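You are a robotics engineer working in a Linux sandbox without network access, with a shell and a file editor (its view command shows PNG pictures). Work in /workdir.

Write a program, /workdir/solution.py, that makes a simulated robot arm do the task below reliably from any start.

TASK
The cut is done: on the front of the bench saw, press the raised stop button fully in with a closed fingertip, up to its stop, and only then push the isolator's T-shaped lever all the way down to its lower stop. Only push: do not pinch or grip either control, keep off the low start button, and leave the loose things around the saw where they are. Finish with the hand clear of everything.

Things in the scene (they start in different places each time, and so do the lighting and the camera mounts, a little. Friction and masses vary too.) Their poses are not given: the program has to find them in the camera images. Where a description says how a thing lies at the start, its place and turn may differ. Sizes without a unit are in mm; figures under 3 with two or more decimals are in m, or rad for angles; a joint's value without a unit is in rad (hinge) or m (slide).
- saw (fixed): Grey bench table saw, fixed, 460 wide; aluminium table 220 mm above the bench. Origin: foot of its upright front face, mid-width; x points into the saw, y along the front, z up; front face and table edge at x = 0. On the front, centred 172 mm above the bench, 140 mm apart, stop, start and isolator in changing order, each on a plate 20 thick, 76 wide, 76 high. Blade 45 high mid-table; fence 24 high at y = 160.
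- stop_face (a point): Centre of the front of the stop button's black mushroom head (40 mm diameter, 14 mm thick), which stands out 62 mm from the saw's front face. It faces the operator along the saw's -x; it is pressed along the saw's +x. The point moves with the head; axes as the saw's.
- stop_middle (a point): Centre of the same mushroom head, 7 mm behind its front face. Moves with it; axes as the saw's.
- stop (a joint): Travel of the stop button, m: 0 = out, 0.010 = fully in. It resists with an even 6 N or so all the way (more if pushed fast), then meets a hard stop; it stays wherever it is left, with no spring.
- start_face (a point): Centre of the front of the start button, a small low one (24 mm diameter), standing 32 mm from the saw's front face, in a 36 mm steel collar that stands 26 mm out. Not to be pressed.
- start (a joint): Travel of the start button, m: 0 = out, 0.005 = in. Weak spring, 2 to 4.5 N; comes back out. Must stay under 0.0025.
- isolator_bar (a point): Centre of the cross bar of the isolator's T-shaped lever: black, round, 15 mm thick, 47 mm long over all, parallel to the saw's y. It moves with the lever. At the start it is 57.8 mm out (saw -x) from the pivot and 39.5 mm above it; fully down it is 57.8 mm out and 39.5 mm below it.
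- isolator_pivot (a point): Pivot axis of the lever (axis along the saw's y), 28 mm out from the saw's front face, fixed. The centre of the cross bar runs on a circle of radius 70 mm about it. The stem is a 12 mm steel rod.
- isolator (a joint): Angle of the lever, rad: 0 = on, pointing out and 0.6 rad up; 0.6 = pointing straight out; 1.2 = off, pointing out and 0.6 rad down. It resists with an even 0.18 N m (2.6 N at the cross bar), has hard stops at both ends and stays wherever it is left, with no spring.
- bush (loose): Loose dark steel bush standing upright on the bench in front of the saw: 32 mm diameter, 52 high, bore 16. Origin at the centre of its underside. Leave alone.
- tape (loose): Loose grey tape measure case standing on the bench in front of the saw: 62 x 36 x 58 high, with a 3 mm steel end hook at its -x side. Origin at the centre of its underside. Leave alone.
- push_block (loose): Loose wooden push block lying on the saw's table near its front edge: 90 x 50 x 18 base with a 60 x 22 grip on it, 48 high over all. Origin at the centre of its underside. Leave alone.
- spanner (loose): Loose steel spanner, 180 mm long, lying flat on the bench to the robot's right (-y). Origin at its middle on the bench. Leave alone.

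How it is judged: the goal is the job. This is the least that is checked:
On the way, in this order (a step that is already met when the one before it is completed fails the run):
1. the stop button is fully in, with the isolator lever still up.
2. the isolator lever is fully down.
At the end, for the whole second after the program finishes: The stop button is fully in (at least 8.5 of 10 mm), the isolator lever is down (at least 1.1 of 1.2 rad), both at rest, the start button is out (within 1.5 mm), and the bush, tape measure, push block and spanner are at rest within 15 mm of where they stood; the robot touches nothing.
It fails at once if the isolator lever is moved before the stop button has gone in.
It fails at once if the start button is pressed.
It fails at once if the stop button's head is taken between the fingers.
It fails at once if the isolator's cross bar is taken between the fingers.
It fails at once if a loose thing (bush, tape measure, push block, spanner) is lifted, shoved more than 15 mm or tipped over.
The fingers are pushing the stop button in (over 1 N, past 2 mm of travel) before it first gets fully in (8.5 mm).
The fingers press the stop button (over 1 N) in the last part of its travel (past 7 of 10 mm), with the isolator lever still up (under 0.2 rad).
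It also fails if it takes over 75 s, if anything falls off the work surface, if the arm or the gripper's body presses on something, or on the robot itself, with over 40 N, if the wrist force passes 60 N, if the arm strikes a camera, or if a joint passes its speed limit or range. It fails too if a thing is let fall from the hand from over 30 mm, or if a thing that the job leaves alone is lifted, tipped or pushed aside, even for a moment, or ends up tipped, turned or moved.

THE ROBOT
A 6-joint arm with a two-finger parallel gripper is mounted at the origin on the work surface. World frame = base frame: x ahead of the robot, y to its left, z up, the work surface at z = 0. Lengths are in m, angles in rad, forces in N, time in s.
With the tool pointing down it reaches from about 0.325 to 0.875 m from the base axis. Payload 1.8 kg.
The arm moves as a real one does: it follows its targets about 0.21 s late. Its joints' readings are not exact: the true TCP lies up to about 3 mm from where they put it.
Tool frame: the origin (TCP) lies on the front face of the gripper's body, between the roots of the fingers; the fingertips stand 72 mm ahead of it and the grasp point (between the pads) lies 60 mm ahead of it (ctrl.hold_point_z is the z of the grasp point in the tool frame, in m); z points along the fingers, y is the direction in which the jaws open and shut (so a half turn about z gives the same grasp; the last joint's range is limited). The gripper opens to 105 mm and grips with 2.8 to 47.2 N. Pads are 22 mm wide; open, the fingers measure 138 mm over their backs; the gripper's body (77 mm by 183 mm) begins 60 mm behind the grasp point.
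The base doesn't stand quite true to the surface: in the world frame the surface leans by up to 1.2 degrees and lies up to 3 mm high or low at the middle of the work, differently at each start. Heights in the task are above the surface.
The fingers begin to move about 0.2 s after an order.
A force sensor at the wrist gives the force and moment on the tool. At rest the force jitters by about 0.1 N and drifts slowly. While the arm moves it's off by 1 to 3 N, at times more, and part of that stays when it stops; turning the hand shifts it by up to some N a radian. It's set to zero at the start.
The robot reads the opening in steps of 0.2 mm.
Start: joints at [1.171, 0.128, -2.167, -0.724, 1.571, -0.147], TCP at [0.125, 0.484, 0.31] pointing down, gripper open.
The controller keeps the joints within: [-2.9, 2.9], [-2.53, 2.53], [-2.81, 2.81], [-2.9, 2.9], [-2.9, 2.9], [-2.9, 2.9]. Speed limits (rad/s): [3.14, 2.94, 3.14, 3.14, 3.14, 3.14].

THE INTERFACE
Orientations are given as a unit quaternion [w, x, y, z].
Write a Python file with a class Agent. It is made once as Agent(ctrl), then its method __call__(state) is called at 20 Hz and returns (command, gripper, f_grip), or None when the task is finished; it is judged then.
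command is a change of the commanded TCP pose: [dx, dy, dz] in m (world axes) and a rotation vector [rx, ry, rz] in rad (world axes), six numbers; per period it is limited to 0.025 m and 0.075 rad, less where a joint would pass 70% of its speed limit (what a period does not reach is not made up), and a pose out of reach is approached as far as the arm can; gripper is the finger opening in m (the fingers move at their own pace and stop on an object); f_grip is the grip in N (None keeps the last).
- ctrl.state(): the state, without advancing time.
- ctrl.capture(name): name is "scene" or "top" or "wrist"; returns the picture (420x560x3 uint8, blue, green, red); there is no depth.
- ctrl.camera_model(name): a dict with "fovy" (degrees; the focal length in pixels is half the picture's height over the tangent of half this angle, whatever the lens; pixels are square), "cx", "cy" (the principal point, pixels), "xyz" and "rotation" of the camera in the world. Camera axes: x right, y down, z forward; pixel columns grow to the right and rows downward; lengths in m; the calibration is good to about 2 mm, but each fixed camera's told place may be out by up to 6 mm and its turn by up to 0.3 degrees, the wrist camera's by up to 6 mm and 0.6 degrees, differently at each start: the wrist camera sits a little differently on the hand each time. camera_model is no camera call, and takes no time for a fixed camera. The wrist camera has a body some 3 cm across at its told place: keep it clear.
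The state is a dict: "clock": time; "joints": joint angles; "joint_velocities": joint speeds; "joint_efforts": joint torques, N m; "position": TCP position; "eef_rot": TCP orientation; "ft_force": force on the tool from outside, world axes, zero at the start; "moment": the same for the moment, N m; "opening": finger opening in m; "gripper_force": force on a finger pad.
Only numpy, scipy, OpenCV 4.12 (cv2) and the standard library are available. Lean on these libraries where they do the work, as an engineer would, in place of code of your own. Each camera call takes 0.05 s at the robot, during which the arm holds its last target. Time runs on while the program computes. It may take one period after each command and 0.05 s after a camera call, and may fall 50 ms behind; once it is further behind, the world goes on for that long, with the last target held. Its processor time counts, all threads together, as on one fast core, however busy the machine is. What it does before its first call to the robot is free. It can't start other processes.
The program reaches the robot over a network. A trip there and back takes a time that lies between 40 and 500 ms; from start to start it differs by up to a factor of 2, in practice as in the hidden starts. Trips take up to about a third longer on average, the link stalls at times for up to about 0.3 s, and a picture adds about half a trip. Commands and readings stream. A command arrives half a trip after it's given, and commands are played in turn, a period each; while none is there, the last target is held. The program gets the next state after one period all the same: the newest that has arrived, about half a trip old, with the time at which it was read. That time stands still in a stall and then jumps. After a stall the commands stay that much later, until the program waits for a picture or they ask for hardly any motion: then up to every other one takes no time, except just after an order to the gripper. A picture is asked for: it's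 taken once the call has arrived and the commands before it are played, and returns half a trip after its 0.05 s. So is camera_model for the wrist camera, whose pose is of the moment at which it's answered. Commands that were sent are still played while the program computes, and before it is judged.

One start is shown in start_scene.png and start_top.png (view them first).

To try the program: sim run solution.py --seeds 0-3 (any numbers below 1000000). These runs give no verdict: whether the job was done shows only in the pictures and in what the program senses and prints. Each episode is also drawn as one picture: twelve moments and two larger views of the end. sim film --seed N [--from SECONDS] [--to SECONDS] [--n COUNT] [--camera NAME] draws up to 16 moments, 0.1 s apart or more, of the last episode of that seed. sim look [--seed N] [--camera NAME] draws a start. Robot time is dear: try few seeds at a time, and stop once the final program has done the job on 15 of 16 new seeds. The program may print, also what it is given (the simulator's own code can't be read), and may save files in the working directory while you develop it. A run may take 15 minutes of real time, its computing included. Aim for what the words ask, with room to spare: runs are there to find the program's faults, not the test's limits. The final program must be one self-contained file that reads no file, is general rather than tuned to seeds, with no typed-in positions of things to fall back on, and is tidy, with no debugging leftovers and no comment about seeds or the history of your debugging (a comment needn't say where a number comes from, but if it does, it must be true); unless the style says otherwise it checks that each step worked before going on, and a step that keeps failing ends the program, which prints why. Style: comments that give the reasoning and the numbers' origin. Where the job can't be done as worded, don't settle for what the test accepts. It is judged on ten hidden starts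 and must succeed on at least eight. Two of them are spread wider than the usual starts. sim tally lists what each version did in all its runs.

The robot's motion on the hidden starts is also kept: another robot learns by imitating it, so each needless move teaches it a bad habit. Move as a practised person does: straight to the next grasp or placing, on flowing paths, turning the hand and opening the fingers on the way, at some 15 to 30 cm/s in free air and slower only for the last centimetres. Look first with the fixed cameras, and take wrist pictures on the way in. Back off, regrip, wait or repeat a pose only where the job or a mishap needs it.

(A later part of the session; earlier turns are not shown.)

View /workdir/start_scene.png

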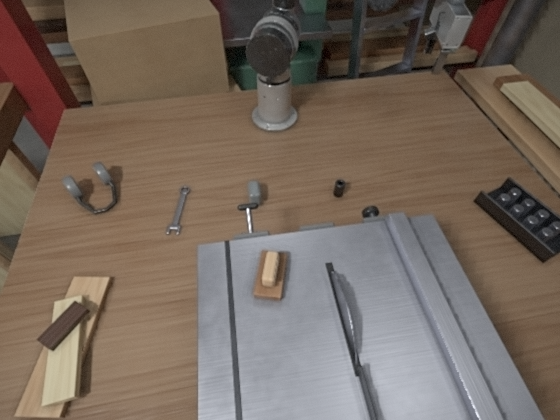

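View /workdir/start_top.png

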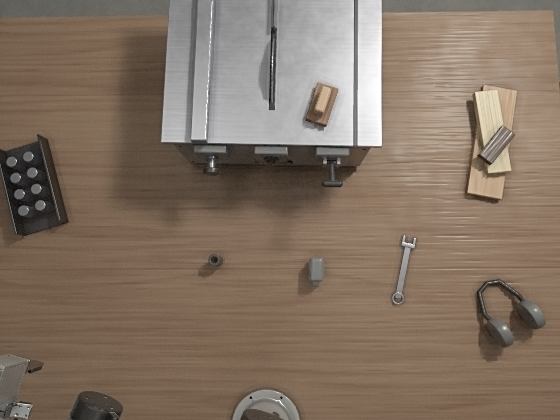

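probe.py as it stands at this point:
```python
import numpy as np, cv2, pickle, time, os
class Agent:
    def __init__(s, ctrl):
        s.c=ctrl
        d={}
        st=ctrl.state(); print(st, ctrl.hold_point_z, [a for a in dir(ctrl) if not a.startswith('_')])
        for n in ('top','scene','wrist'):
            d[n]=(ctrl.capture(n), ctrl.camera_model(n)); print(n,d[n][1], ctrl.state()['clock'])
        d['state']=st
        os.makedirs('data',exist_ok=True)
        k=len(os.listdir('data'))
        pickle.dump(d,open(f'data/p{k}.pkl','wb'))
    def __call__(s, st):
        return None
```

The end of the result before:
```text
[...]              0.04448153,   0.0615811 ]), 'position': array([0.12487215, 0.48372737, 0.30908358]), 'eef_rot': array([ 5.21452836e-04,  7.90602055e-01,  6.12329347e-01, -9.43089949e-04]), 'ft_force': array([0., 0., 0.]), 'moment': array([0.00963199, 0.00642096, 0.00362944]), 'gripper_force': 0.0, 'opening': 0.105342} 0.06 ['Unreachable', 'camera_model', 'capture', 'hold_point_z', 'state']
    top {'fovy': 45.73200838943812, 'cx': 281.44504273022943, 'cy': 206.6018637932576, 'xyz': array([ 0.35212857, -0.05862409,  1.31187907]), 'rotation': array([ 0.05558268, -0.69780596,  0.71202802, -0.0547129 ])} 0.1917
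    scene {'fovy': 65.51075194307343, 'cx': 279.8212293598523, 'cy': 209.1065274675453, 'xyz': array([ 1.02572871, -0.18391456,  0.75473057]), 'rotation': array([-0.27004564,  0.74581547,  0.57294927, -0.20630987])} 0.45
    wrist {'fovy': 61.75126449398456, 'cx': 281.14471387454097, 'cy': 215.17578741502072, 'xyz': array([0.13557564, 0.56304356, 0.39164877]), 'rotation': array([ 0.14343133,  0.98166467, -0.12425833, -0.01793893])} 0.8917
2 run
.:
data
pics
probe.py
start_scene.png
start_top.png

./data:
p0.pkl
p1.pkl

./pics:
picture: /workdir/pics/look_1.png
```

```bash
cd /workdir; sim run probe.py --seeds 2-11 | grep -E "seed|top" | cut -c1-300; cat > mont.py <<'E'
import pickle,cv2,numpy as np
D=[pickle.load(open(f'data/p{k}.pkl','rb')) for k in range(12)]
for n in ('top','scene'):
    cv2.imwrite(f'm_{n}.png',np.vstack([np.hstack([D[r*3+c][n][0] for c in range(3)]) for r in range(4)]))
cv2.imwrite('w.png',np.hstack([D[k]['wrist'][0] for k in range(2)]))
E
python3 mont.py; ls pics
```

View /workdir/m_top.png

View /workdir/m_scene.png

View /workdir/w.png

```text
seed 2: ran (2.42 s)
    top {'fovy': 45.73200838943812, 'cx': 281.44504273022943, 'cy': 206.6018637932576, 'xyz': array([ 0.33722575, -0.06133374,  1.31307634]), 'rotation': array([-0.05638202,  0.70993033, -0.69900778,  0.06487002])} 0.2583
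seed 3: ran (2.74 s)
    top {'fovy': 45.73200838943812, 'cx': 281.44504273022943, 'cy': 206.6018637932576, 'xyz': array([ 0.32883118, -0.067458  ,  1.30901109]), 'rotation': array([-0.06079205,  0.71274306, -0.69692366,  0.05098109])} 0.275
seed 4: ran (2.83 s)
    top {'fovy': 45.73200838943812, 'cx': 281.44504273022943, 'cy': 206.6018637932576, 'xyz': array([ 0.34693183, -0.06852319,  1.3175336 ]), 'rotation': array([-0.06130626,  0.7085855 , -0.70091105,  0.05358949])} 0.325
seed 5: ran (2.88 s)
    top {'fovy': 45.73200838943812, 'cx': 281.44504273022943, 'cy': 206.6018637932576, 'xyz': array([ 0.34085246, -0.07055201,  1.29920722]), 'rotation': array([ 0.05617483, -0.69914858,  0.71051732, -0.05657547])} 0.45
seed 6: ran (2.57 s)
    top {'fovy': 45.73200838943812, 'cx': 281.44504273022943, 'cy': 206.6018637932576, 'xyz': array([ 0.38613633, -0.07875463,  1.30688614]), 'rotation': array([-0.04776276,  0.70996535, -0.70104296,  0.04697552])} 0.175
seed 7: ran (2.23 s)
    top {'fovy': 45.73200838943812, 'cx': 281.44504273022943, 'cy': 206.6018637932576, 'xyz': array([ 0.31510447, -0.09048009,  1.29208408]), 'rotation': array([-0.07653163,  0.71343525, -0.69434138,  0.05516428])} 0.175
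seed 8: ran (2.82 s)
    top {'fovy': 45.73200838943812, 'cx': 281.44504273022943, 'cy': 206.6018637932576, 'xyz': array([ 0.37145654, -0.04942523,  1.30562136]), 'rotation': array([-0.03971927,  0.71408381, -0.69638409,  0.05963129])} 0.325
seed 9: ran (2.25 s)
    top {'fovy': 45.73200838943812, 'cx': 281.44504273022943, 'cy': 206.6018637932576, 'xyz': array([ 0.35846013, -0.05136781,  1.3152031 ]), 'rotation': array([ 0.05284814, -0.69556362,  0.71400925, -0.05990925])} 0.1833
seed 10: ran (2.52 s)
    top {'fovy': 45.73200838943812, 'cx': 281.44504273022943, 'cy': 206.6018637932576, 'xyz': array([ 0.38518925, -0.0797979 ,  1.32268736]), 'rotation': array([-0.03931252,  0.71455197, -0.69736221,  0.03944567])} 0.2333
seed 11: ran (2.26 s)
    top {'fovy': 45.73200838943812, 'cx': 281.44504273022943, 'cy': 206.6018637932576, 'xyz': array([ 0.32714425, -0.05956229,  1.31522308]), 'rotation': array([ 0.06329403, -0.70218433,  0.70679572, -0.05805896])} 0.2
look_1.png
```

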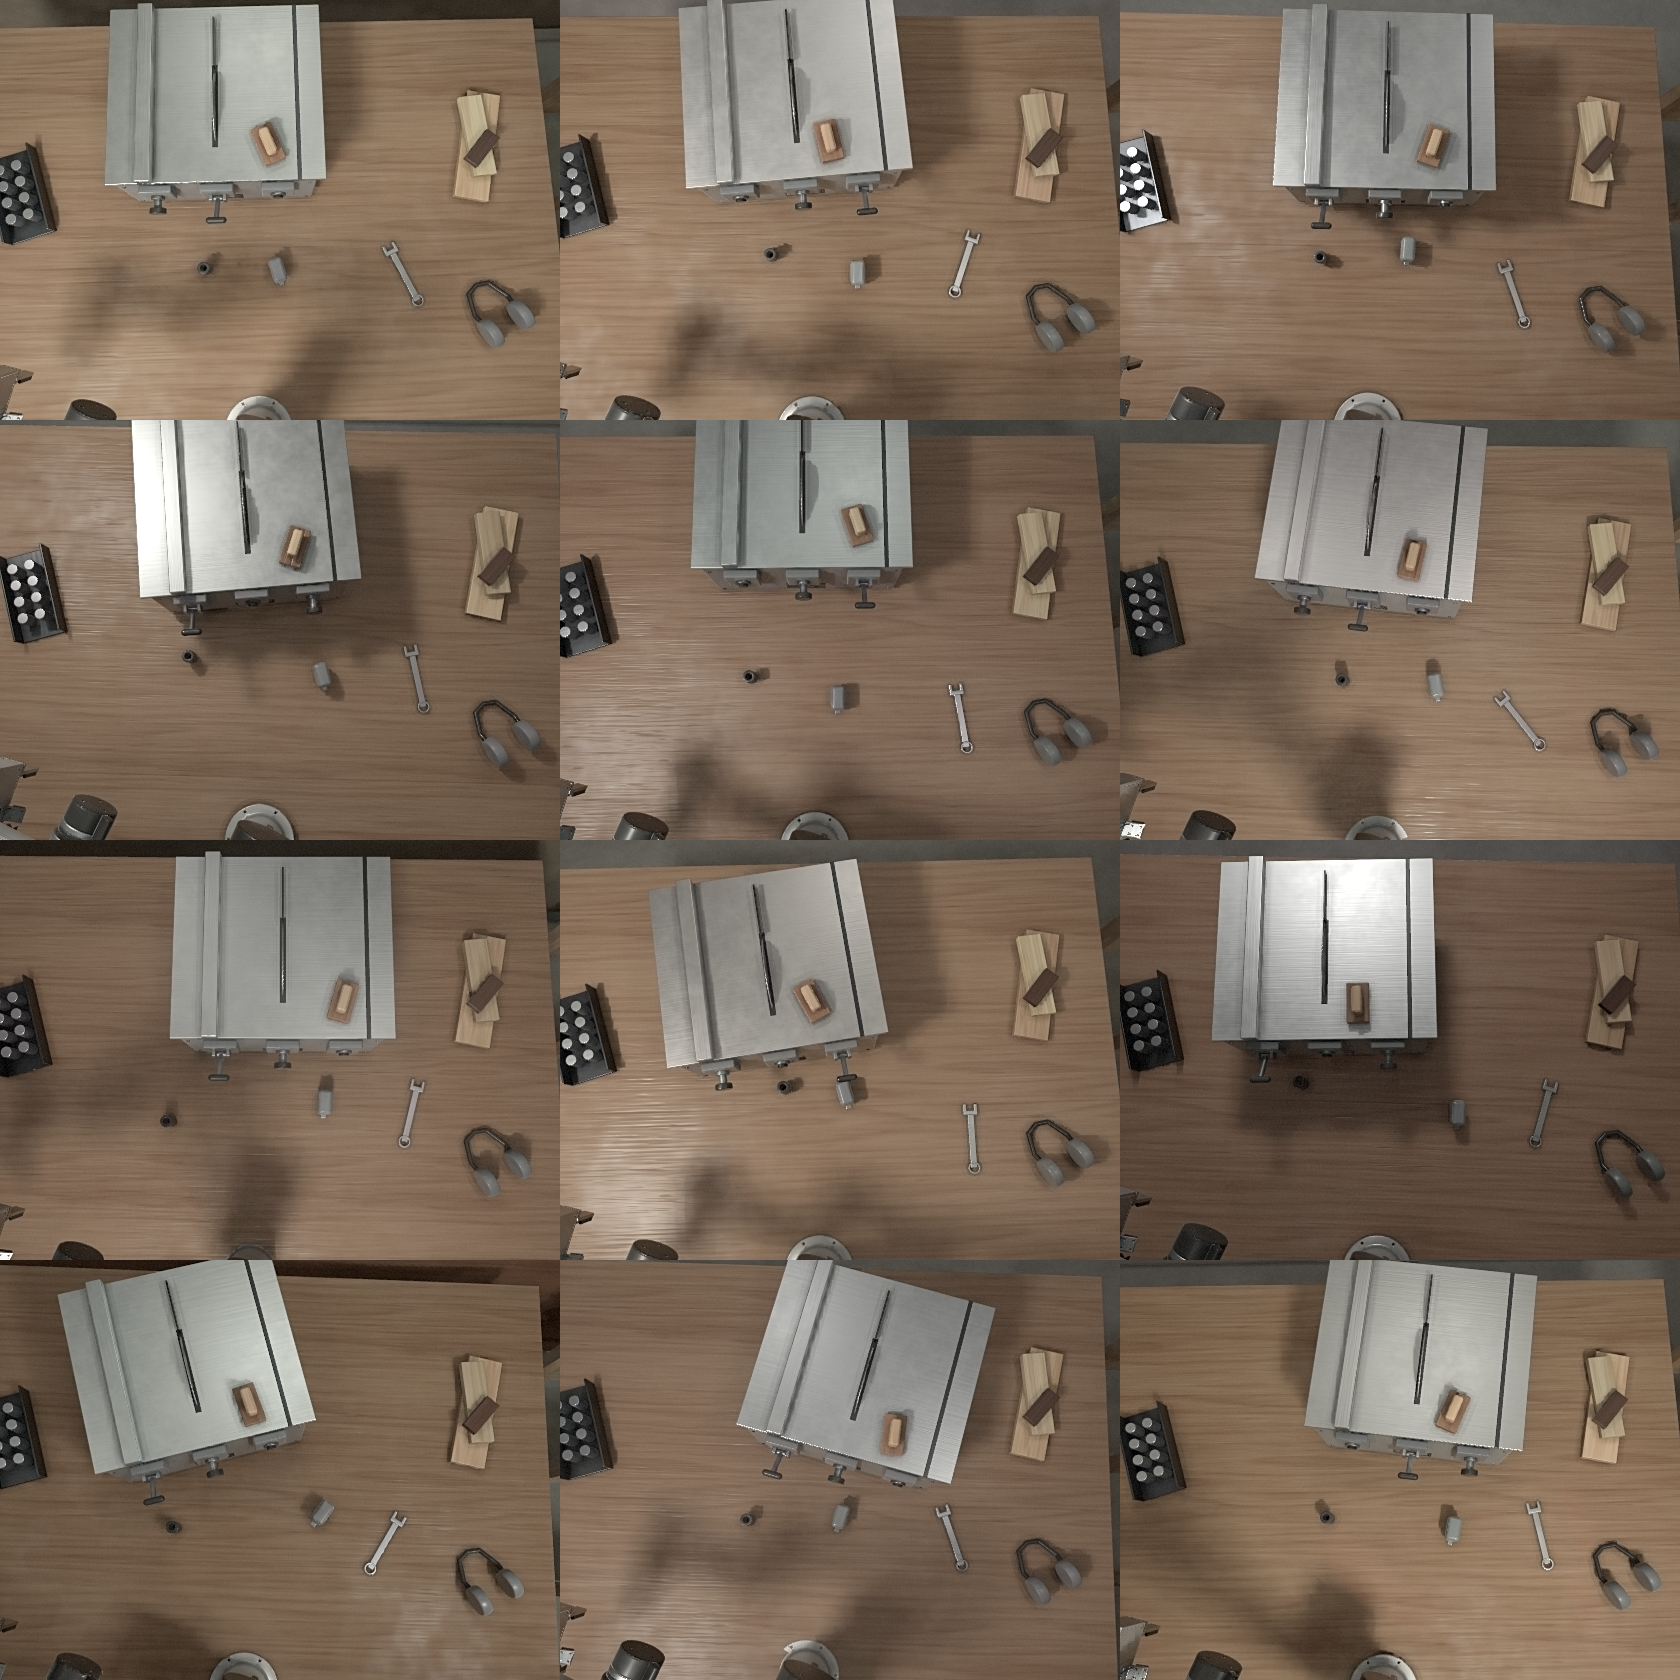

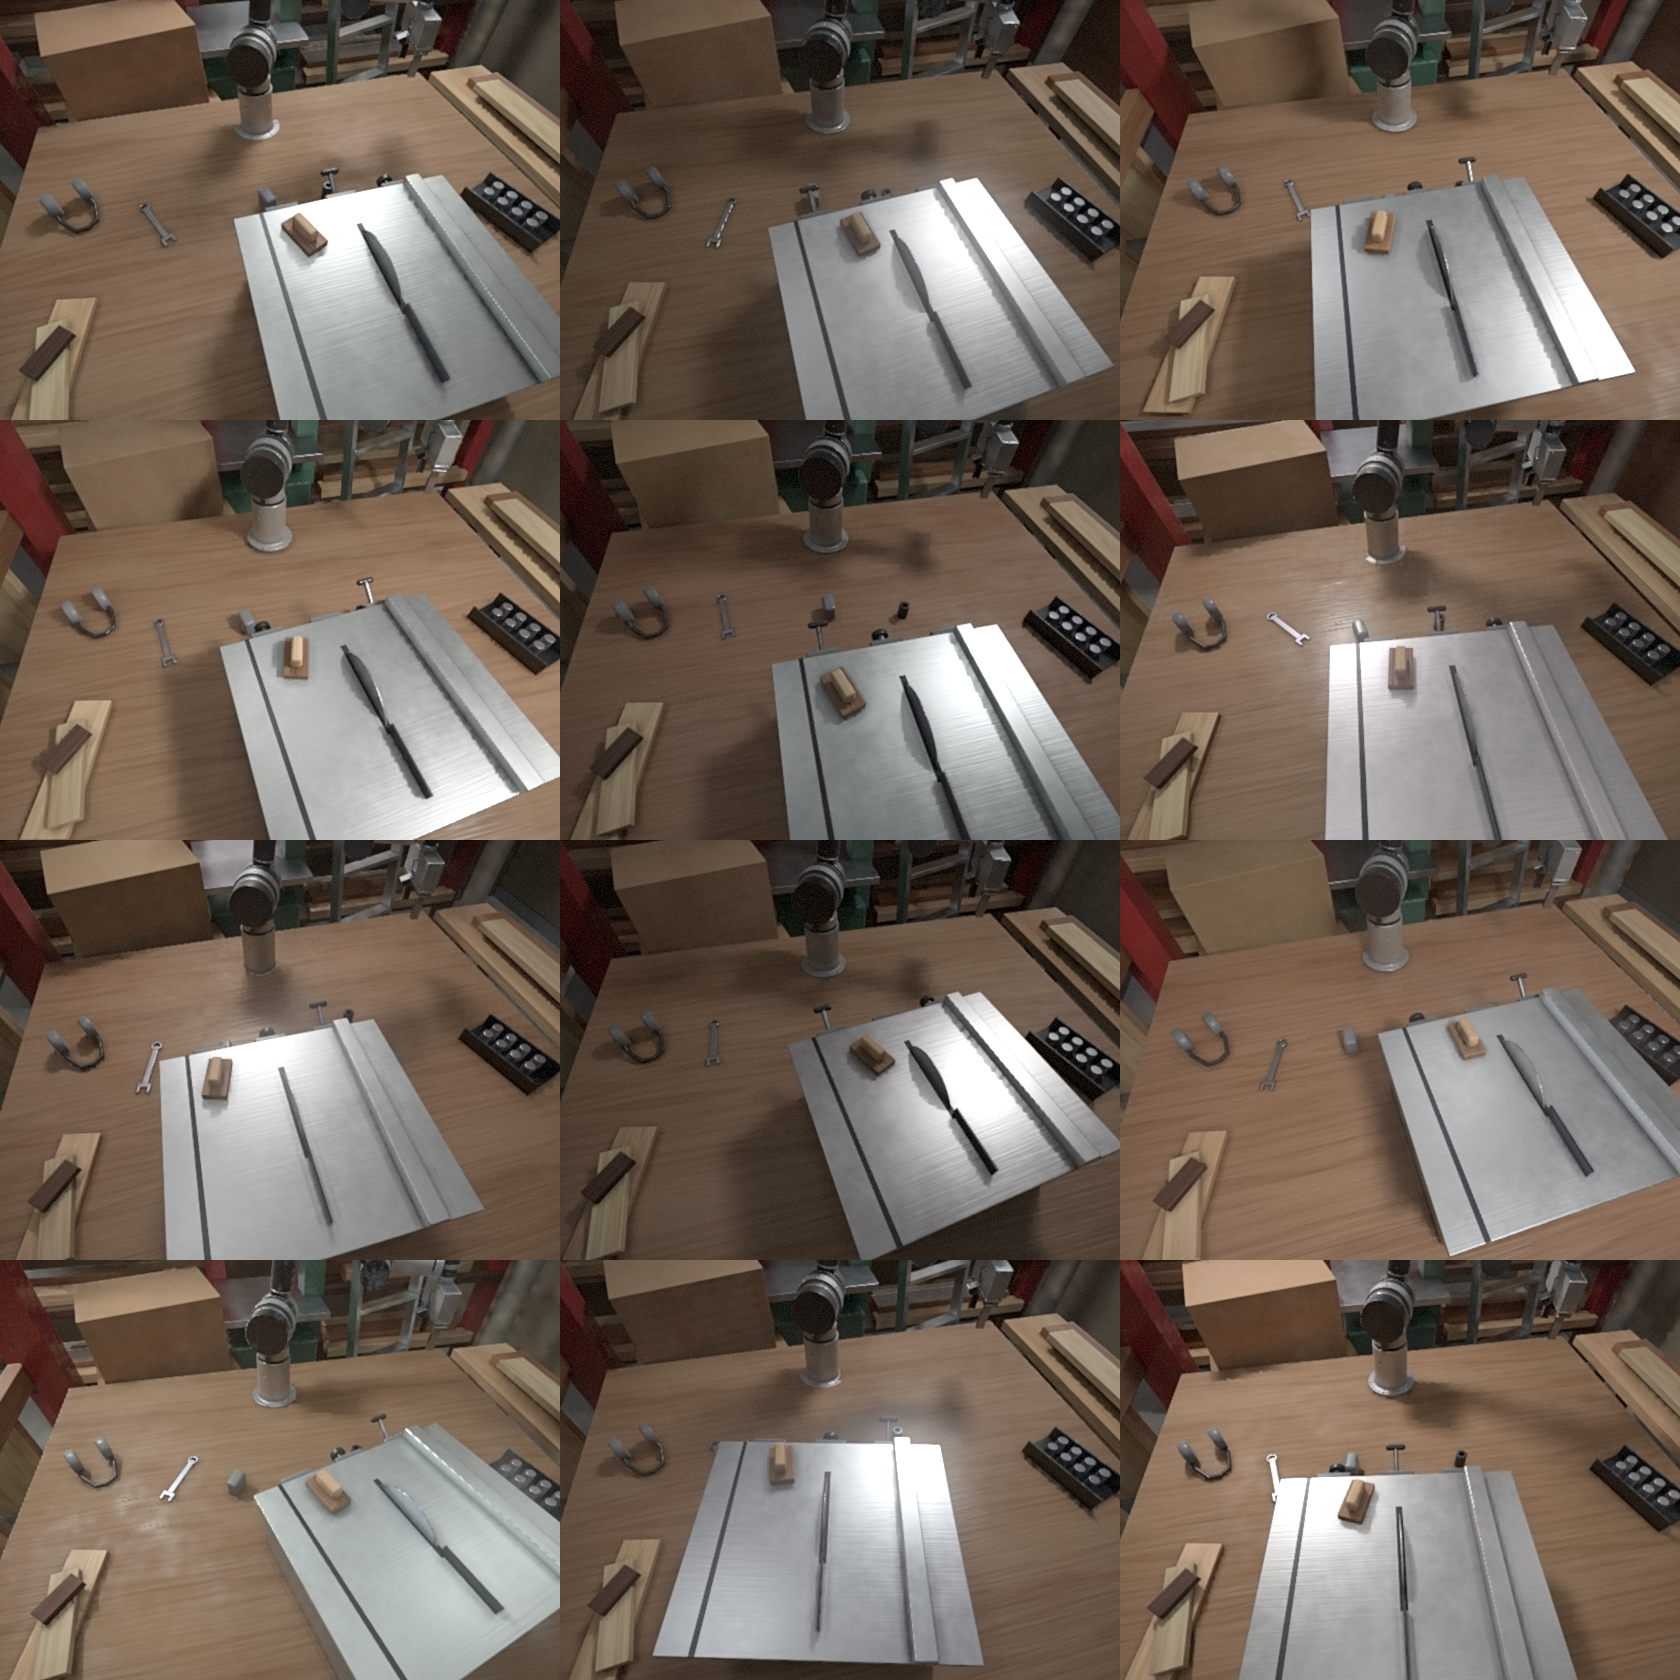

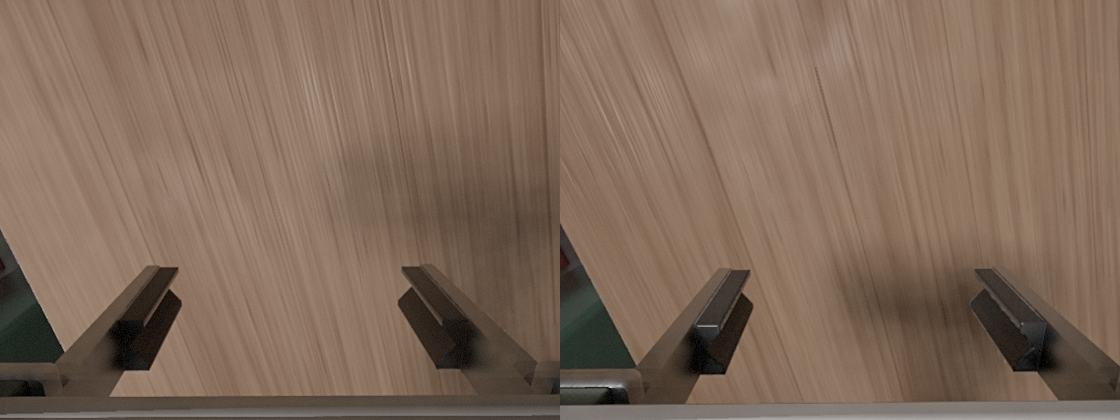

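```bash
cd /workdir; cat > rect.py <<'E'
import pickle,cv2,numpy as np
from scipy.spatial.transform import Rotation as R
D=[pickle.load(open(f'data/p{k}.pkl','rb')) for k in range(12)]
def proj(m,P):
    Rm=R.from_quat(m['rotation'],scalar_first=True).as_matrix()
    c=(P-m['xyz'])@Rm; f=210/np.tan(np.radians(m['fovy'])/2)
    return np.stack([m['cx']+f*c[...,0]/c[...,2],m['cy']+f*c[...,1]/c[...,2]],-1)
X,Y=np.meshgrid(np.arange(1.1,0.4,-.001),np.arange(.4,-.4,-.001),indexing='ij')
P=np.stack([X,Y,X*0+.22],-1)
rows=[]
for k in (0,7,10):
    r=[]
    for n in('top','scene'):
        uv=proj(D[k][n][1],P).astype('f4'); im=cv2.remap(D[k][n][0],uv[...,0],uv[...,1],cv2.INTER_CUBIC)
        for g in range(0,800,100): cv2.line(im,(g,0),(g,15),(0,255,0)); cv2.line(im,(0,g),(15,g),(0,255,0))
        r.append(im)
    rows.append(np.hstack(r))
cv2.imwrite('r.png',np.vstack(rows))
E
python3 rect.py
cat > probe2.py <<'E'
import numpy as np, cv2, pickle
from scipy.spatial.transform import Rotation as R, Slerp
def ori(yaw,p):
    p=np.radians(p)
    return R.from_euler('z',yaw)*R.from_matrix(np.array([[np.sin(p),0,np.cos(p)],[0,-1,0],[np.cos(p),0,-np.sin(p)]]))
class Agent:
    def __init__(s, ctrl):
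        s.c=ctrl; s.log=[]; s.pics=[]; s.g=s.run()
    def run(s):
        st=s.c.state(); s.p=st['position'].copy(); s.r=R.from_quat(st['eef_rot'],scalar_first=True)
        for p,r,n in [((.40,.15,.33),ori(0,60),50),((.40,.05,.30),ori(0,45),25),((.44,.0,.25),ori(0.25,45),25),((.44,-.1,.3),ori(-.2,35),30),((.45,-.1,.33),ori(0,80),30)]:
            p0,r0=s.p,s.r; rv=(r*r0.inv()).as_rotvec()
            for i in range(1,n+1):
                u=i/n;u=u*u*(3-2*u)
                pn=p0+u*(np.array(p)-p0); rn=R.from_rotvec(rv*u)*r0
                c=np.r_[pn-s.p,(rn*s.r.inv()).as_rotvec()]; s.p,s.r=pn,rn
                yield c
            for i in range(12): yield np.zeros(6)
            s.pics.append((s.c.capture('wrist'),s.c.camera_model('wrist'),s.c.state()))
            print(s.p,s.c.state()['position'],s.c.state()['joints'].round(2),s.c.state()['ft_force'],s.c.state()['opening'])
        pickle.dump((s.log,s.pics),open('kin.pkl','wb'))
    def __call__(s, st):
        s.log.append((st,getattr(s,'p',None)))
        c=next(s.g,None)
        return None if c is None else (c,0.0,20)
E
sim run probe2.py --seeds 4; ls pics
```

View /workdir/r.png

```text
seed 4: ran (15.72 s)
  peaks (forces smoothed over 0.04 s; joint_speed as a share of its limit): {'wrist_N': 0.79, 'joint_speed': 0.65}
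  printed:
    [0.4  0.15 0.33] [0.4001563  0.15038698 0.33092473] [ 0.23  0.2  -2.63 -1.78  1.46  0.2 ] [ 0.12373597  1.99349298 -0.64885478] 0.0005430000000000001
    [0.4  0.05 0.3 ] [0.40019834 0.05043614 0.30091443] [-0.08  0.8  -2.77 -2.79  1.62 -0.05] [ 0.14540819  2.22720244 -1.43715769] 0.0005430000000000001
    [0.44 0.   0.25] [4.40173645e-01 3.94610506e-04 2.51102770e-01] [-0.29  0.94 -2.65 -2.73  1.94 -0.4 ] [ 0.05085967  2.04476663 -1.22252093] 0.0005430000000000001
    [ 0.44 -0.1   0.3 ] [ 0.44016682 -0.09961216  0.3009031 ] [-0.45  0.9  -2.57 -2.84  1.78 -0.15] [ 0.18691361  2.50854622 -1.34101882] 0.0005430000000000001
    [ 0.45 -0.1   0.33] [ 0.45013742 -0.09958717  0.3311807 ] [-0.4   0.01 -2.36 -0.96  1.64 -0.39] [ 0.29841228  2.02455604 -0.07764793] 0.0005430000000000001
seed 4 drawn, picture: /workdir/pics/film_13_4.png
1 run
film_13_4.png
look_1.png
```

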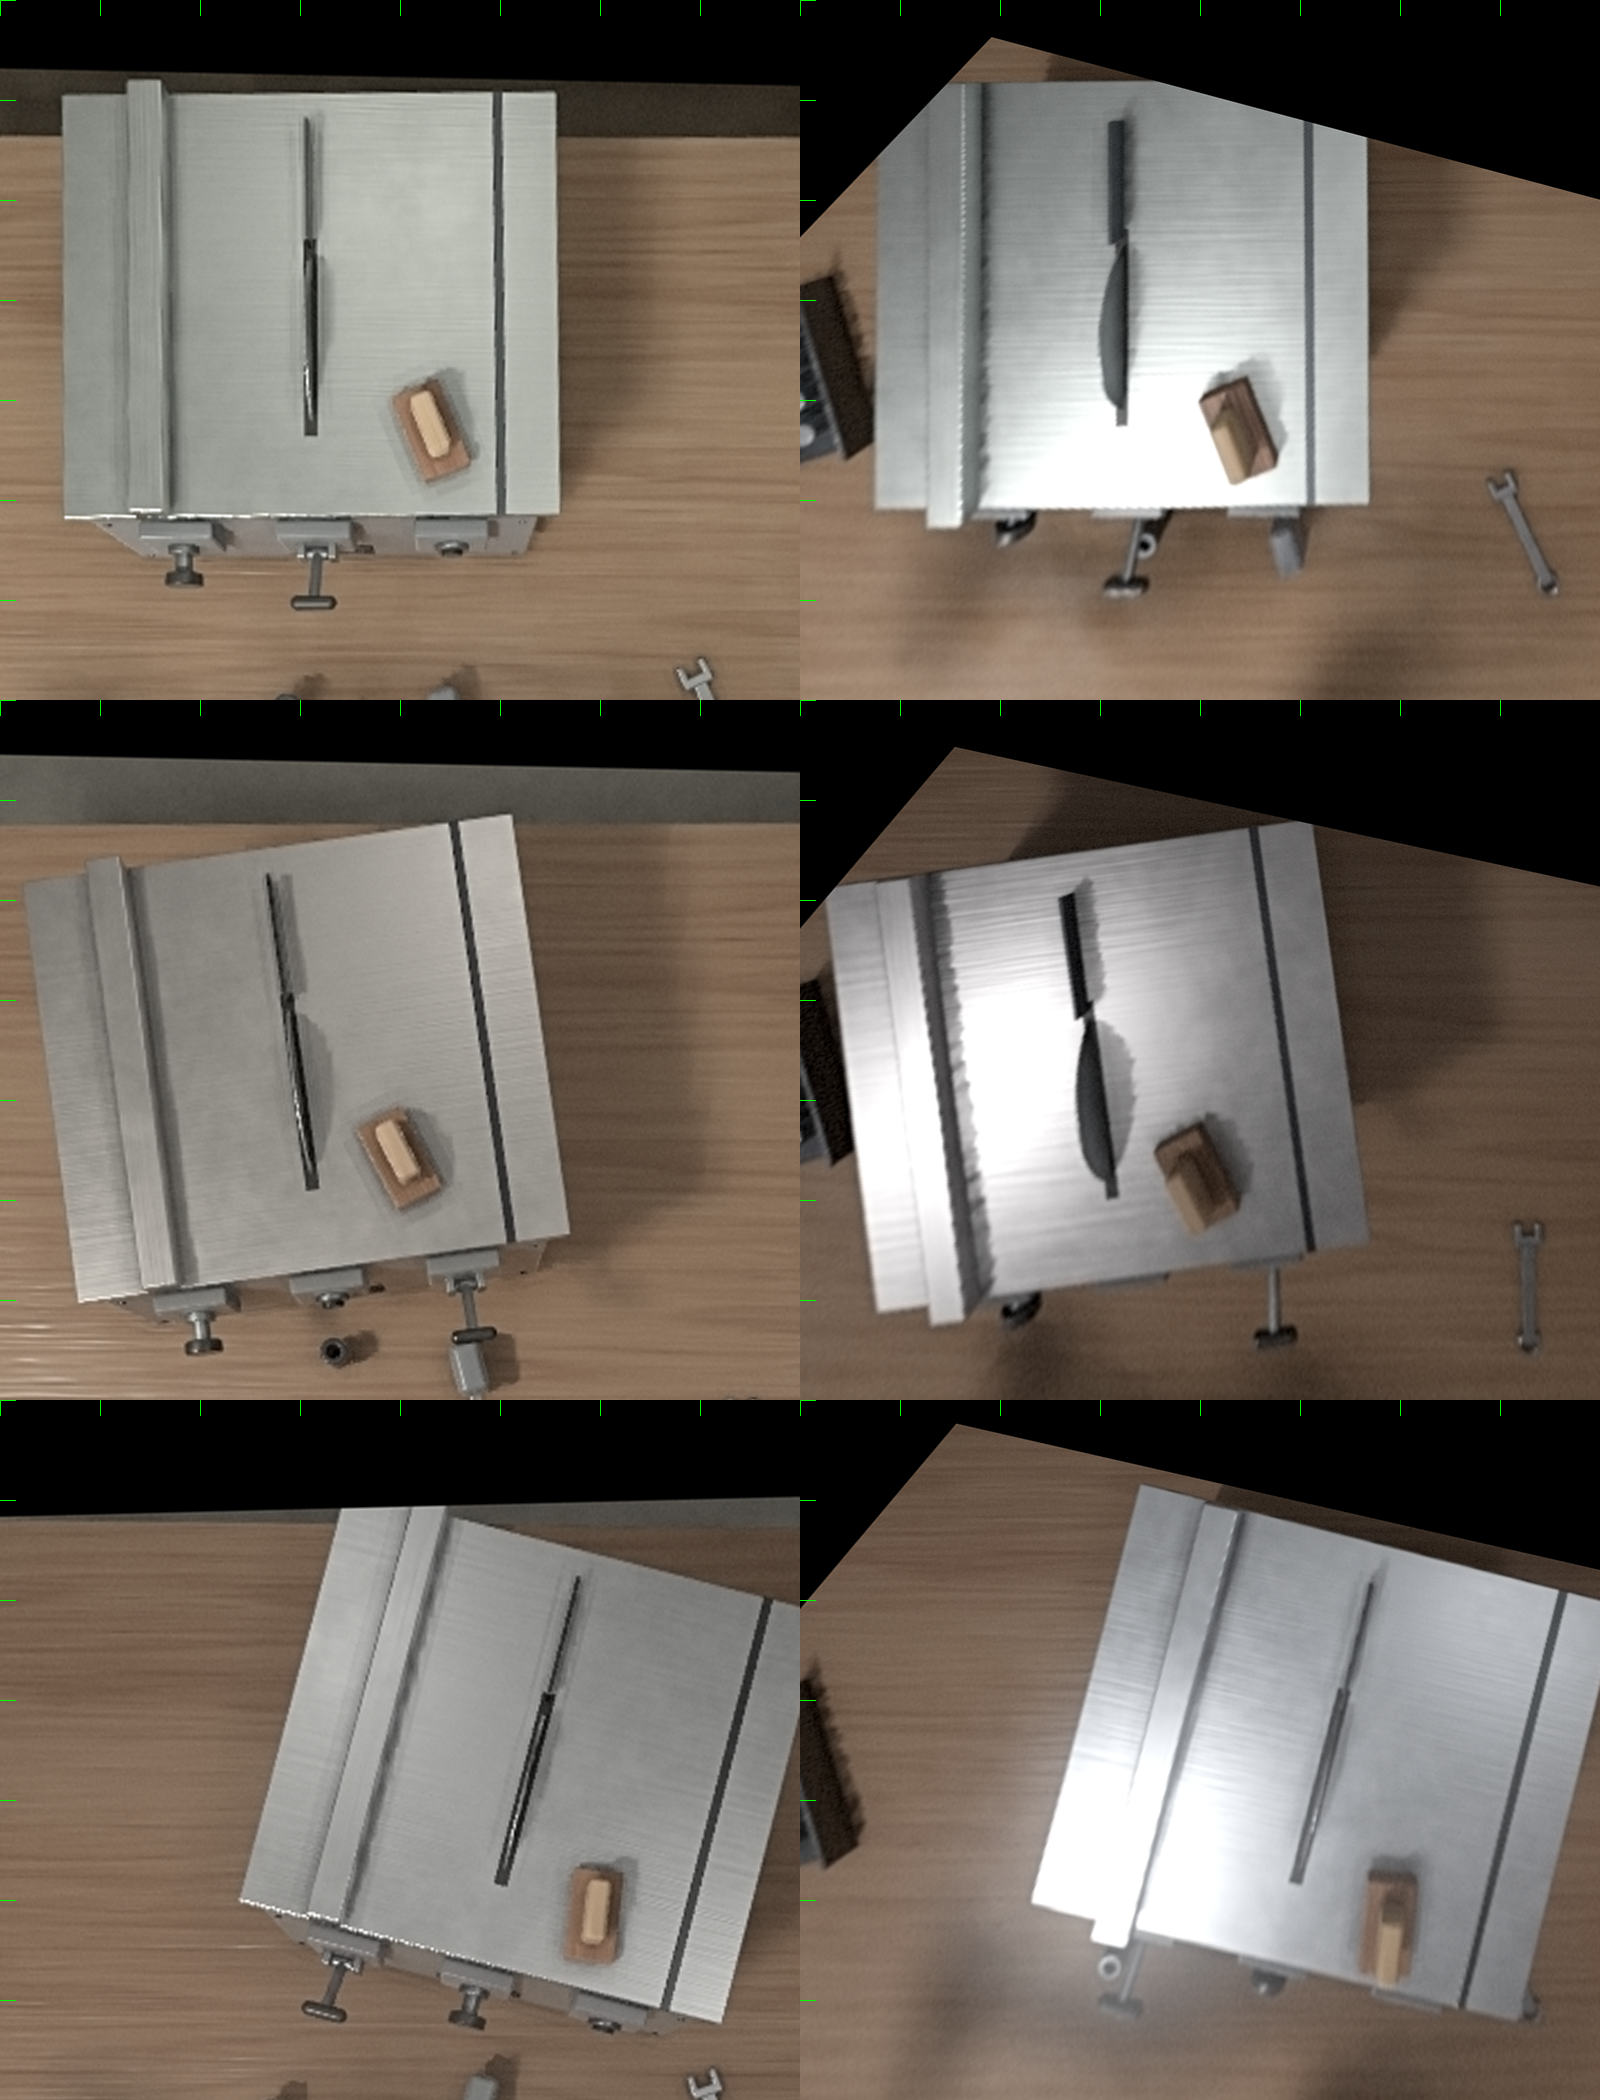

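```bash
cd /workdir; cat > kin.py <<'E'
import pickle,cv2,numpy as np
from scipy.spatial.transform import Rotation as R
from scipy.optimize import least_squares
log,pics=pickle.load(open('kin.pkl','rb'))
cv2.imwrite('w.png',np.vstack([np.hstack([p[0] for p in pics[:3]]),np.hstack([p[0] for p in pics[3:]]+[pics[0][0]*0])]))
for im,m,st in pics:
    r=R.from_quat(st['eef_rot'],scalar_first=True); print(r.inv().apply(m['xyz']-st['position']),(r.inv()*R.from_quat(m['rotation'],scalar_first=True)).as_euler('zyx',degrees=True))
Q=np.array([s['joints'] for s,_ in log]);P=np.array([s['position'] for s,_ in log]);Rs=R.from_quat([s['eef_rot'] for s,_ in log],scalar_first=True)
import itertools
E=np.eye(3)
best=[]
for ax in itertools.product([(2,1),(2,-1)],[(1,1),(1,-1)],[(1,1),(1,-1)],[(1,1),(1,-1)],[(2,1),(2,-1),(0,1),(0,-1)],[(1,1),(1,-1),(0,1),(0,-1),(2,1),(2,-1)]):
    r=R.identity(len(Q[::8]))
    for j,(a,s) in enumerate(ax): r=r*R.from_rotvec(Q[::8,j,None]*E[a]*s)
    d=r.inv()*Rs[::8]; best.append(((d*d[0].inv()).magnitude().max(),ax,d[0].as_matrix().round(2)))
best.sort(key=lambda b:b[0]); print(best[:3])
ax=best[0][1]
r=R.identity(len(Q));A=[np.tile(E,(len(Q),1,1))]
for j,(a,s) in enumerate(ax): r=r*R.from_rotvec(Q[:,j,None]*E[a]*s);A.append(r.as_matrix())
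A=np.concatenate(A,2).reshape(-1,21); x=np.linalg.lstsq(A,P.ravel(),rcond=1e-5)[0]; print(x.reshape(7,3).round(4),abs(A@x-P.ravel()).max())
for s,p in log[:75]: print(round(s['clock'],3),None if p is None else p.round(4),s['position'].round(4),s['ft_force'].round(1),s['opening'])
E
python3 kin.py
```

View /workdir/w.png

View /workdir/pics/film_13_4.png

```text
[ 0.07929568 -0.00950184 -0.08272964] [ 8.99374584e+01 -1.65005522e+01 -6.08646074e-02]
[ 0.07930052 -0.00949999 -0.08273566] [ 8.99381788e+01 -1.65000935e+01 -6.10714987e-02]
[ 0.07930027 -0.00949626 -0.08272828] [ 8.99391259e+01 -1.65004425e+01 -6.01527119e-02]
[ 0.07930157 -0.00950172 -0.08272914] [ 8.99381678e+01 -1.65000044e+01 -6.03449804e-02]
[ 0.07930228 -0.00949209 -0.08273107] [ 8.99398329e+01 -1.65001514e+01 -6.02210413e-02]
[(np.float64(8.933674322215191e-16), ((2, 1), (1, 1), (1, -1), (1, 1), (2, 1), (1, -1)), array([[-0., -1.,  0.],
       [ 0., -0., -1.],
       [ 1., -0.,  0.]])), (np.float64(0.3273589793436164), ((2, 1), (1, 1), (1, -1), (1, 1), (0, -1), (1, 1)), array([[ 0.02, -0.14,  0.99],
       [-0.99, -0.15, -0.  ],
       [ 0.14, -0.98, -0.15]])), (np.float64(0.4478187345050085), ((2, 1), (1, 1), (1, -1), (1, 1), (0, -1), (2, 1)), array([[ 0.14,  0.02,  0.99],
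       [-0.98, -0.14,  0.15],
       [ 0.15, -0.99,  0.  ]]))]
[[ 0.      0.      0.1385]
 [-0.      0.0183  0.1385]
 [ 0.      0.0183  0.3937]
 [ 0.      0.0183  0.3212]
 [ 0.      0.0183  0.1019]
 [ 0.     -0.0723  0.1019]
 [-0.     -0.0723  0.    ]] 1.0685896612017132e-15
0.0 None [0.1249 0.4837 0.3091] [0. 0. 0.] 0.105342
0.0 [0.1252 0.4833 0.3091] [0.1249 0.4837 0.3091] [0. 0. 0.] 0.105342
0.0 [0.1262 0.4822 0.3092] [0.1249 0.4837 0.3091] [0. 0. 0.] 0.105342
0.017 [0.1277 0.4803 0.3093] [0.1249 0.4837 0.3091] [-0.1 -0.   0.1] 0.105342
0.083 [0.1299 0.4777 0.3095] [0.1249 0.4837 0.3091] [-0. -0. -0.] 0.105342
0.133 [0.1326 0.4744 0.3097] [0.1249 0.4837 0.3091] [0.  0.1 0. ] 0.105342
0.167 [0.1358 0.4705 0.3099] [0.1249 0.4837 0.3091] [-0.  0. -0.] 0.105342
0.233 [0.1395 0.4659 0.3102] [0.1249 0.4837 0.3091] [ 0.1  0.  -0.1] 0.105342
0.283 [0.1437 0.4608 0.3105] [0.1249 0.4837 0.3091] [-0.1 -0.1  0.1] 0.105342
0.333 [0.1484 0.4552 0.3109] [0.1249 0.4837 0.3091] [ 0.  -0.1  0.1] 0.105342
0.383 [0.1535 0.449  0.3113] [0.1249 0.4837 0.3092] [-0.4  0.1 -0.5] 0.10226500000000001
0.425 [0.159  0.4424 0.3117] [0.125  0.4837 0.3099] [-0.5  0.1 -0.9] 0.096292
0.442 [0.1648 0.4353 0.3121] [0.1253 0.4838 0.3105] [-0.3  0.5 -0.5] 0.09357700000000001
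0.492 [0.171  0.4278 0.3126] [0.127  0.4832 0.3122] [0.2 1.2 0.2] 0.084708
0.583 [0.1775 0.4199 0.3131] [0.1312 0.4778 0.3124] [-0.5  0.7 -0.2] 0.067513
0.633 [0.1843 0.4116 0.3136] [0.1343 0.4737 0.3121] [-0.2  0.3  0. ] 0.05792
0.683 [0.1914 0.4031 0.3141] [0.138  0.4691 0.3121] [-0.3  0.8  0.5] 0.048327
0.708 [0.1987 0.3942 0.3147] [0.14   0.4666 0.3121] [-0.5  0.7 -0.4] 0.043621
0.75 [0.2062 0.3851 0.3153] [0.1436 0.4622 0.3122] [-0.6  1.  -0.2] 0.035657
0.833 [0.2139 0.3758 0.3158] [0.1517 0.4526 0.3127] [0.4 0.7 0. ] 0.019729
0.883 [0.2217 0.3663 0.3164] [0.1569 0.4463 0.3132] [ 0.1  1.3 -0.4] 0.010136000000000001
0.933 [0.2297 0.3566 0.3171] [0.1626 0.4396 0.3137] [-0.   1.4 -0.3] 0.00362
0.983 [0.2378 0.3468 0.3177] [0.1685 0.4324 0.3142] [-0.1  0.3 -0.2] 0.0012670000000000001
1.033 [0.246  0.3368 0.3183] [0.1749 0.4249 0.3147] [ 0.   0.9 -0.1] 0.0005430000000000001
1.075 [0.2542 0.3269 0.3189] [0.1803 0.4183 0.3152] [0.5 1.5 0.7] 0.0005430000000000001
1.125 [0.2624 0.3169 0.3195] [0.1872 0.4101 0.3158] [ 0.4  1.2 -0.4] 0.0005430000000000001
1.175 [0.2707 0.3069 0.3202] [0.1942 0.4016 0.3164] [-0.4  1.6 -0.1] 0.0005430000000000001
1.233 [0.2789 0.2969 0.3208] [0.2028 0.3913 0.3171] [ 0.2  0.2 -0.3] 0.0005430000000000001
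1.275 [0.2871 0.287  0.3214] [0.2091 0.3838 0.3176] [-0.2  1.  -0.3] 0.0005430000000000001
1.275 [0.2952 0.2772 0.322 ] [0.2091 0.3838 0.3176] [-0.2  1.  -0.3] 0.0005430000000000001
1.333 [0.3032 0.2675 0.3226] [0.218  0.373  0.3184] [0.5 0.7 0.2] 0.0005430000000000001
1.417 [0.311  0.2579 0.3232] [0.2307 0.3576 0.3194] [ 1.   0.5 -0.5] 0.0005430000000000001
1.458 [0.3187 0.2486 0.3238] [0.2372 0.3498 0.32  ] [ 0.6  1.2 -1.3] 0.0005430000000000001
1.525 [0.3262 0.2395 0.3244] [0.2477 0.3371 0.3208] [-0.4  0.5 -1.5] 0.0005430000000000001
1.567 [0.3335 0.2306 0.3249] [0.2544 0.329  0.3214] [-0.3  0.6 -0.5] 0.0005430000000000001
1.617 [0.3406 0.2221 0.3255] [0.2625 0.3192 0.3223] [-1.1 -0.3 -0.9] 0.0005430000000000001
1.675 [0.3474 0.2138 0.326 ] [0.2719 0.3076 0.3243] [-0.7  1.6 -0.1] 0.0005430000000000001
1.7 [0.3539 0.2059 0.3265] [0.2759 0.3026 0.3254] [-0.5  0.9 -0.8] 0.0005430000000000001
1.75 [0.3601 0.1984 0.327 ] [0.2839 0.2927 0.3272] [ 0.6  0.1 -0.6] 0.0005430000000000001
1.833 [0.3659 0.1914 0.3274] [0.2972 0.2764 0.3289] [ 0.7  1.9 -0.4] 0.0005430000000000001
1.883 [0.3714 0.1847 0.3278] [0.3051 0.2668 0.3294] [ 0.5  1.5 -0.2] 0.0005430000000000001
1.925 [0.3765 0.1785 0.3282] [0.3115 0.259  0.3298] [ 0.8  0.9 -0. ] 0.0005430000000000001
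1.975 [0.3811 0.1729 0.3286] [0.3191 0.2497 0.3302] [ 0.2  1.5 -0.1] 0.0005430000000000001
2.033 [0.3853 0.1678 0.3289] [0.3278 0.2391 0.3308] [-0.3  1.3 -0.1] 0.0005430000000000001
2.067 [0.3891 0.1633 0.3292] [0.3326 0.2333 0.3311] [0.3 2.2 0.4] 0.0005430000000000001
2.117 [0.3923 0.1593 0.3294] [0.3396 0.2247 0.3315] [-1.2  1.6  0.3] 0.0005430000000000001
2.183 [0.395  0.1561 0.3296] [0.3485 0.2136 0.3321] [-0.1  1.7  0.1] 0.0005430000000000001
2.2 [0.3971 0.1535 0.3298] [0.3507 0.211  0.3323] [-0.1  1.8 -0.3] 0.0005430000000000001
2.233 [0.3987 0.1516 0.3299] [0.3549 0.2058 0.3326] [-0.   2.1 -0.9] 0.0005430000000000001
2.325 [0.3997 0.1504 0.33  ] [0.3656 0.1923 0.3333] [-0.5  2.2 -0.2] 0.0005430000000000001
2.375 [0.4  0.15 0.33] [0.3708 0.1855 0.3334] [ 0.7  1.5 -1.1] 0.0005430000000000001
2.425 [0.4  0.15 0.33] [0.3754 0.1791 0.3332] [ 0.1  1.5 -0.7] 0.0005430000000000001
2.475 [0.4  0.15 0.33] [0.3794 0.1733 0.333 ] [ 0.2  1.5 -0.4] 0.0005430000000000001
2.533 [0.4  0.15 0.33] [0.3835 0.1671 0.3325] [-0.7  2.1 -0.5] 0.0005430000000000001
2.558 [0.4  0.15 0.33] [0.385  0.1648 0.3322] [ 0.1  1.4 -0.8] 0.0005430000000000001
2.6 [0.4  0.15 0.33] [0.3872 0.1614 0.3315] [-0.6  1.6 -0.6] 0.0005430000000000001
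2.683 [0.4  0.15 0.33] [0.3921 0.1561 0.3308] [-0.3  2.1 -0.2] 0.0005430000000000001
2.708 [0.4  0.15 0.33] [0.3935 0.1549 0.3308] [ 0.2  2.  -0.9] 0.0005430000000000001
2.758 [0.4  0.15 0.33] [0.3957 0.1531 0.3307] [-0.1  2.1 -0.3] 0.0005430000000000001
2.783 [0.4  0.15 0.33] [0.3966 0.1524 0.3306] [-0.2  1.8 -0.5] 0.0005430000000000001
2.833 [0.4  0.15 0.33] [0.3978 0.1514 0.3305] [ 0.7  2.1 -0.5] 0.0005430000000000001
2.925 [0.4  0.15 0.33] [0.399  0.1507 0.3307] [ 0.2  2.5 -0.4] 0.0005430000000000001
2.975 [0.4  0.15 0.33] [0.3993 0.1506 0.3309] [ 0.1  2.4 -0.8] 0.0005430000000000001
3.717 [0.4    0.1495 0.3299] [0.4002 0.1504 0.3309] [ 0.1  2.1 -0.6] 0.0005430000000000001
3.767 [0.4    0.1482 0.3295] [0.4002 0.1504 0.3309] [ 0.2  2.1 -0.6] 0.0005430000000000001
3.817 [0.4    0.146  0.3288] [0.4002 0.1504 0.3309] [ 0.3  2.1 -0.6] 0.0005430000000000001
3.867 [0.4    0.1431 0.3279] [0.4002 0.1504 0.3309] [ 0.2  2.  -0.5] 0.0005430000000000001
3.908 [0.4    0.1396 0.3269] [0.4002 0.1504 0.3309] [ 0.1  2.1 -0.6] 0.0005430000000000001
3.958 [0.4    0.1355 0.3256] [0.4002 0.1504 0.3309] [ 0.2  2.  -0.6] 0.0005430000000000001
3.967 [0.4    0.1309 0.3243] [0.4002 0.1504 0.3309] [ 0.2  2.1 -0.6] 0.0005430000000000001
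3.967 [0.4    0.1258 0.3228] [0.4002 0.1504 0.3309] [ 0.2  2.1 -0.6] 0.0005430000000000001
3.967 [0.4    0.1205 0.3211] [0.4002 0.1504 0.3309] [ 0.2  2.1 -0.6] 0.0005430000000000001
3.967 [0.4    0.1148 0.3194] [0.4002 0.1504 0.3309] [ 0.2  2.1 -0.6] 0.0005430000000000001
4.217 [0.4    0.109  0.3177] [0.402  0.1486 0.3334] [ 0.5  2.  -0.5] 0.0005430000000000001
4.258 [0.4    0.103  0.3159] [0.4028 0.1475 0.3336] [ 0.4  1.9 -0.6] 0.0005430000000000001
```

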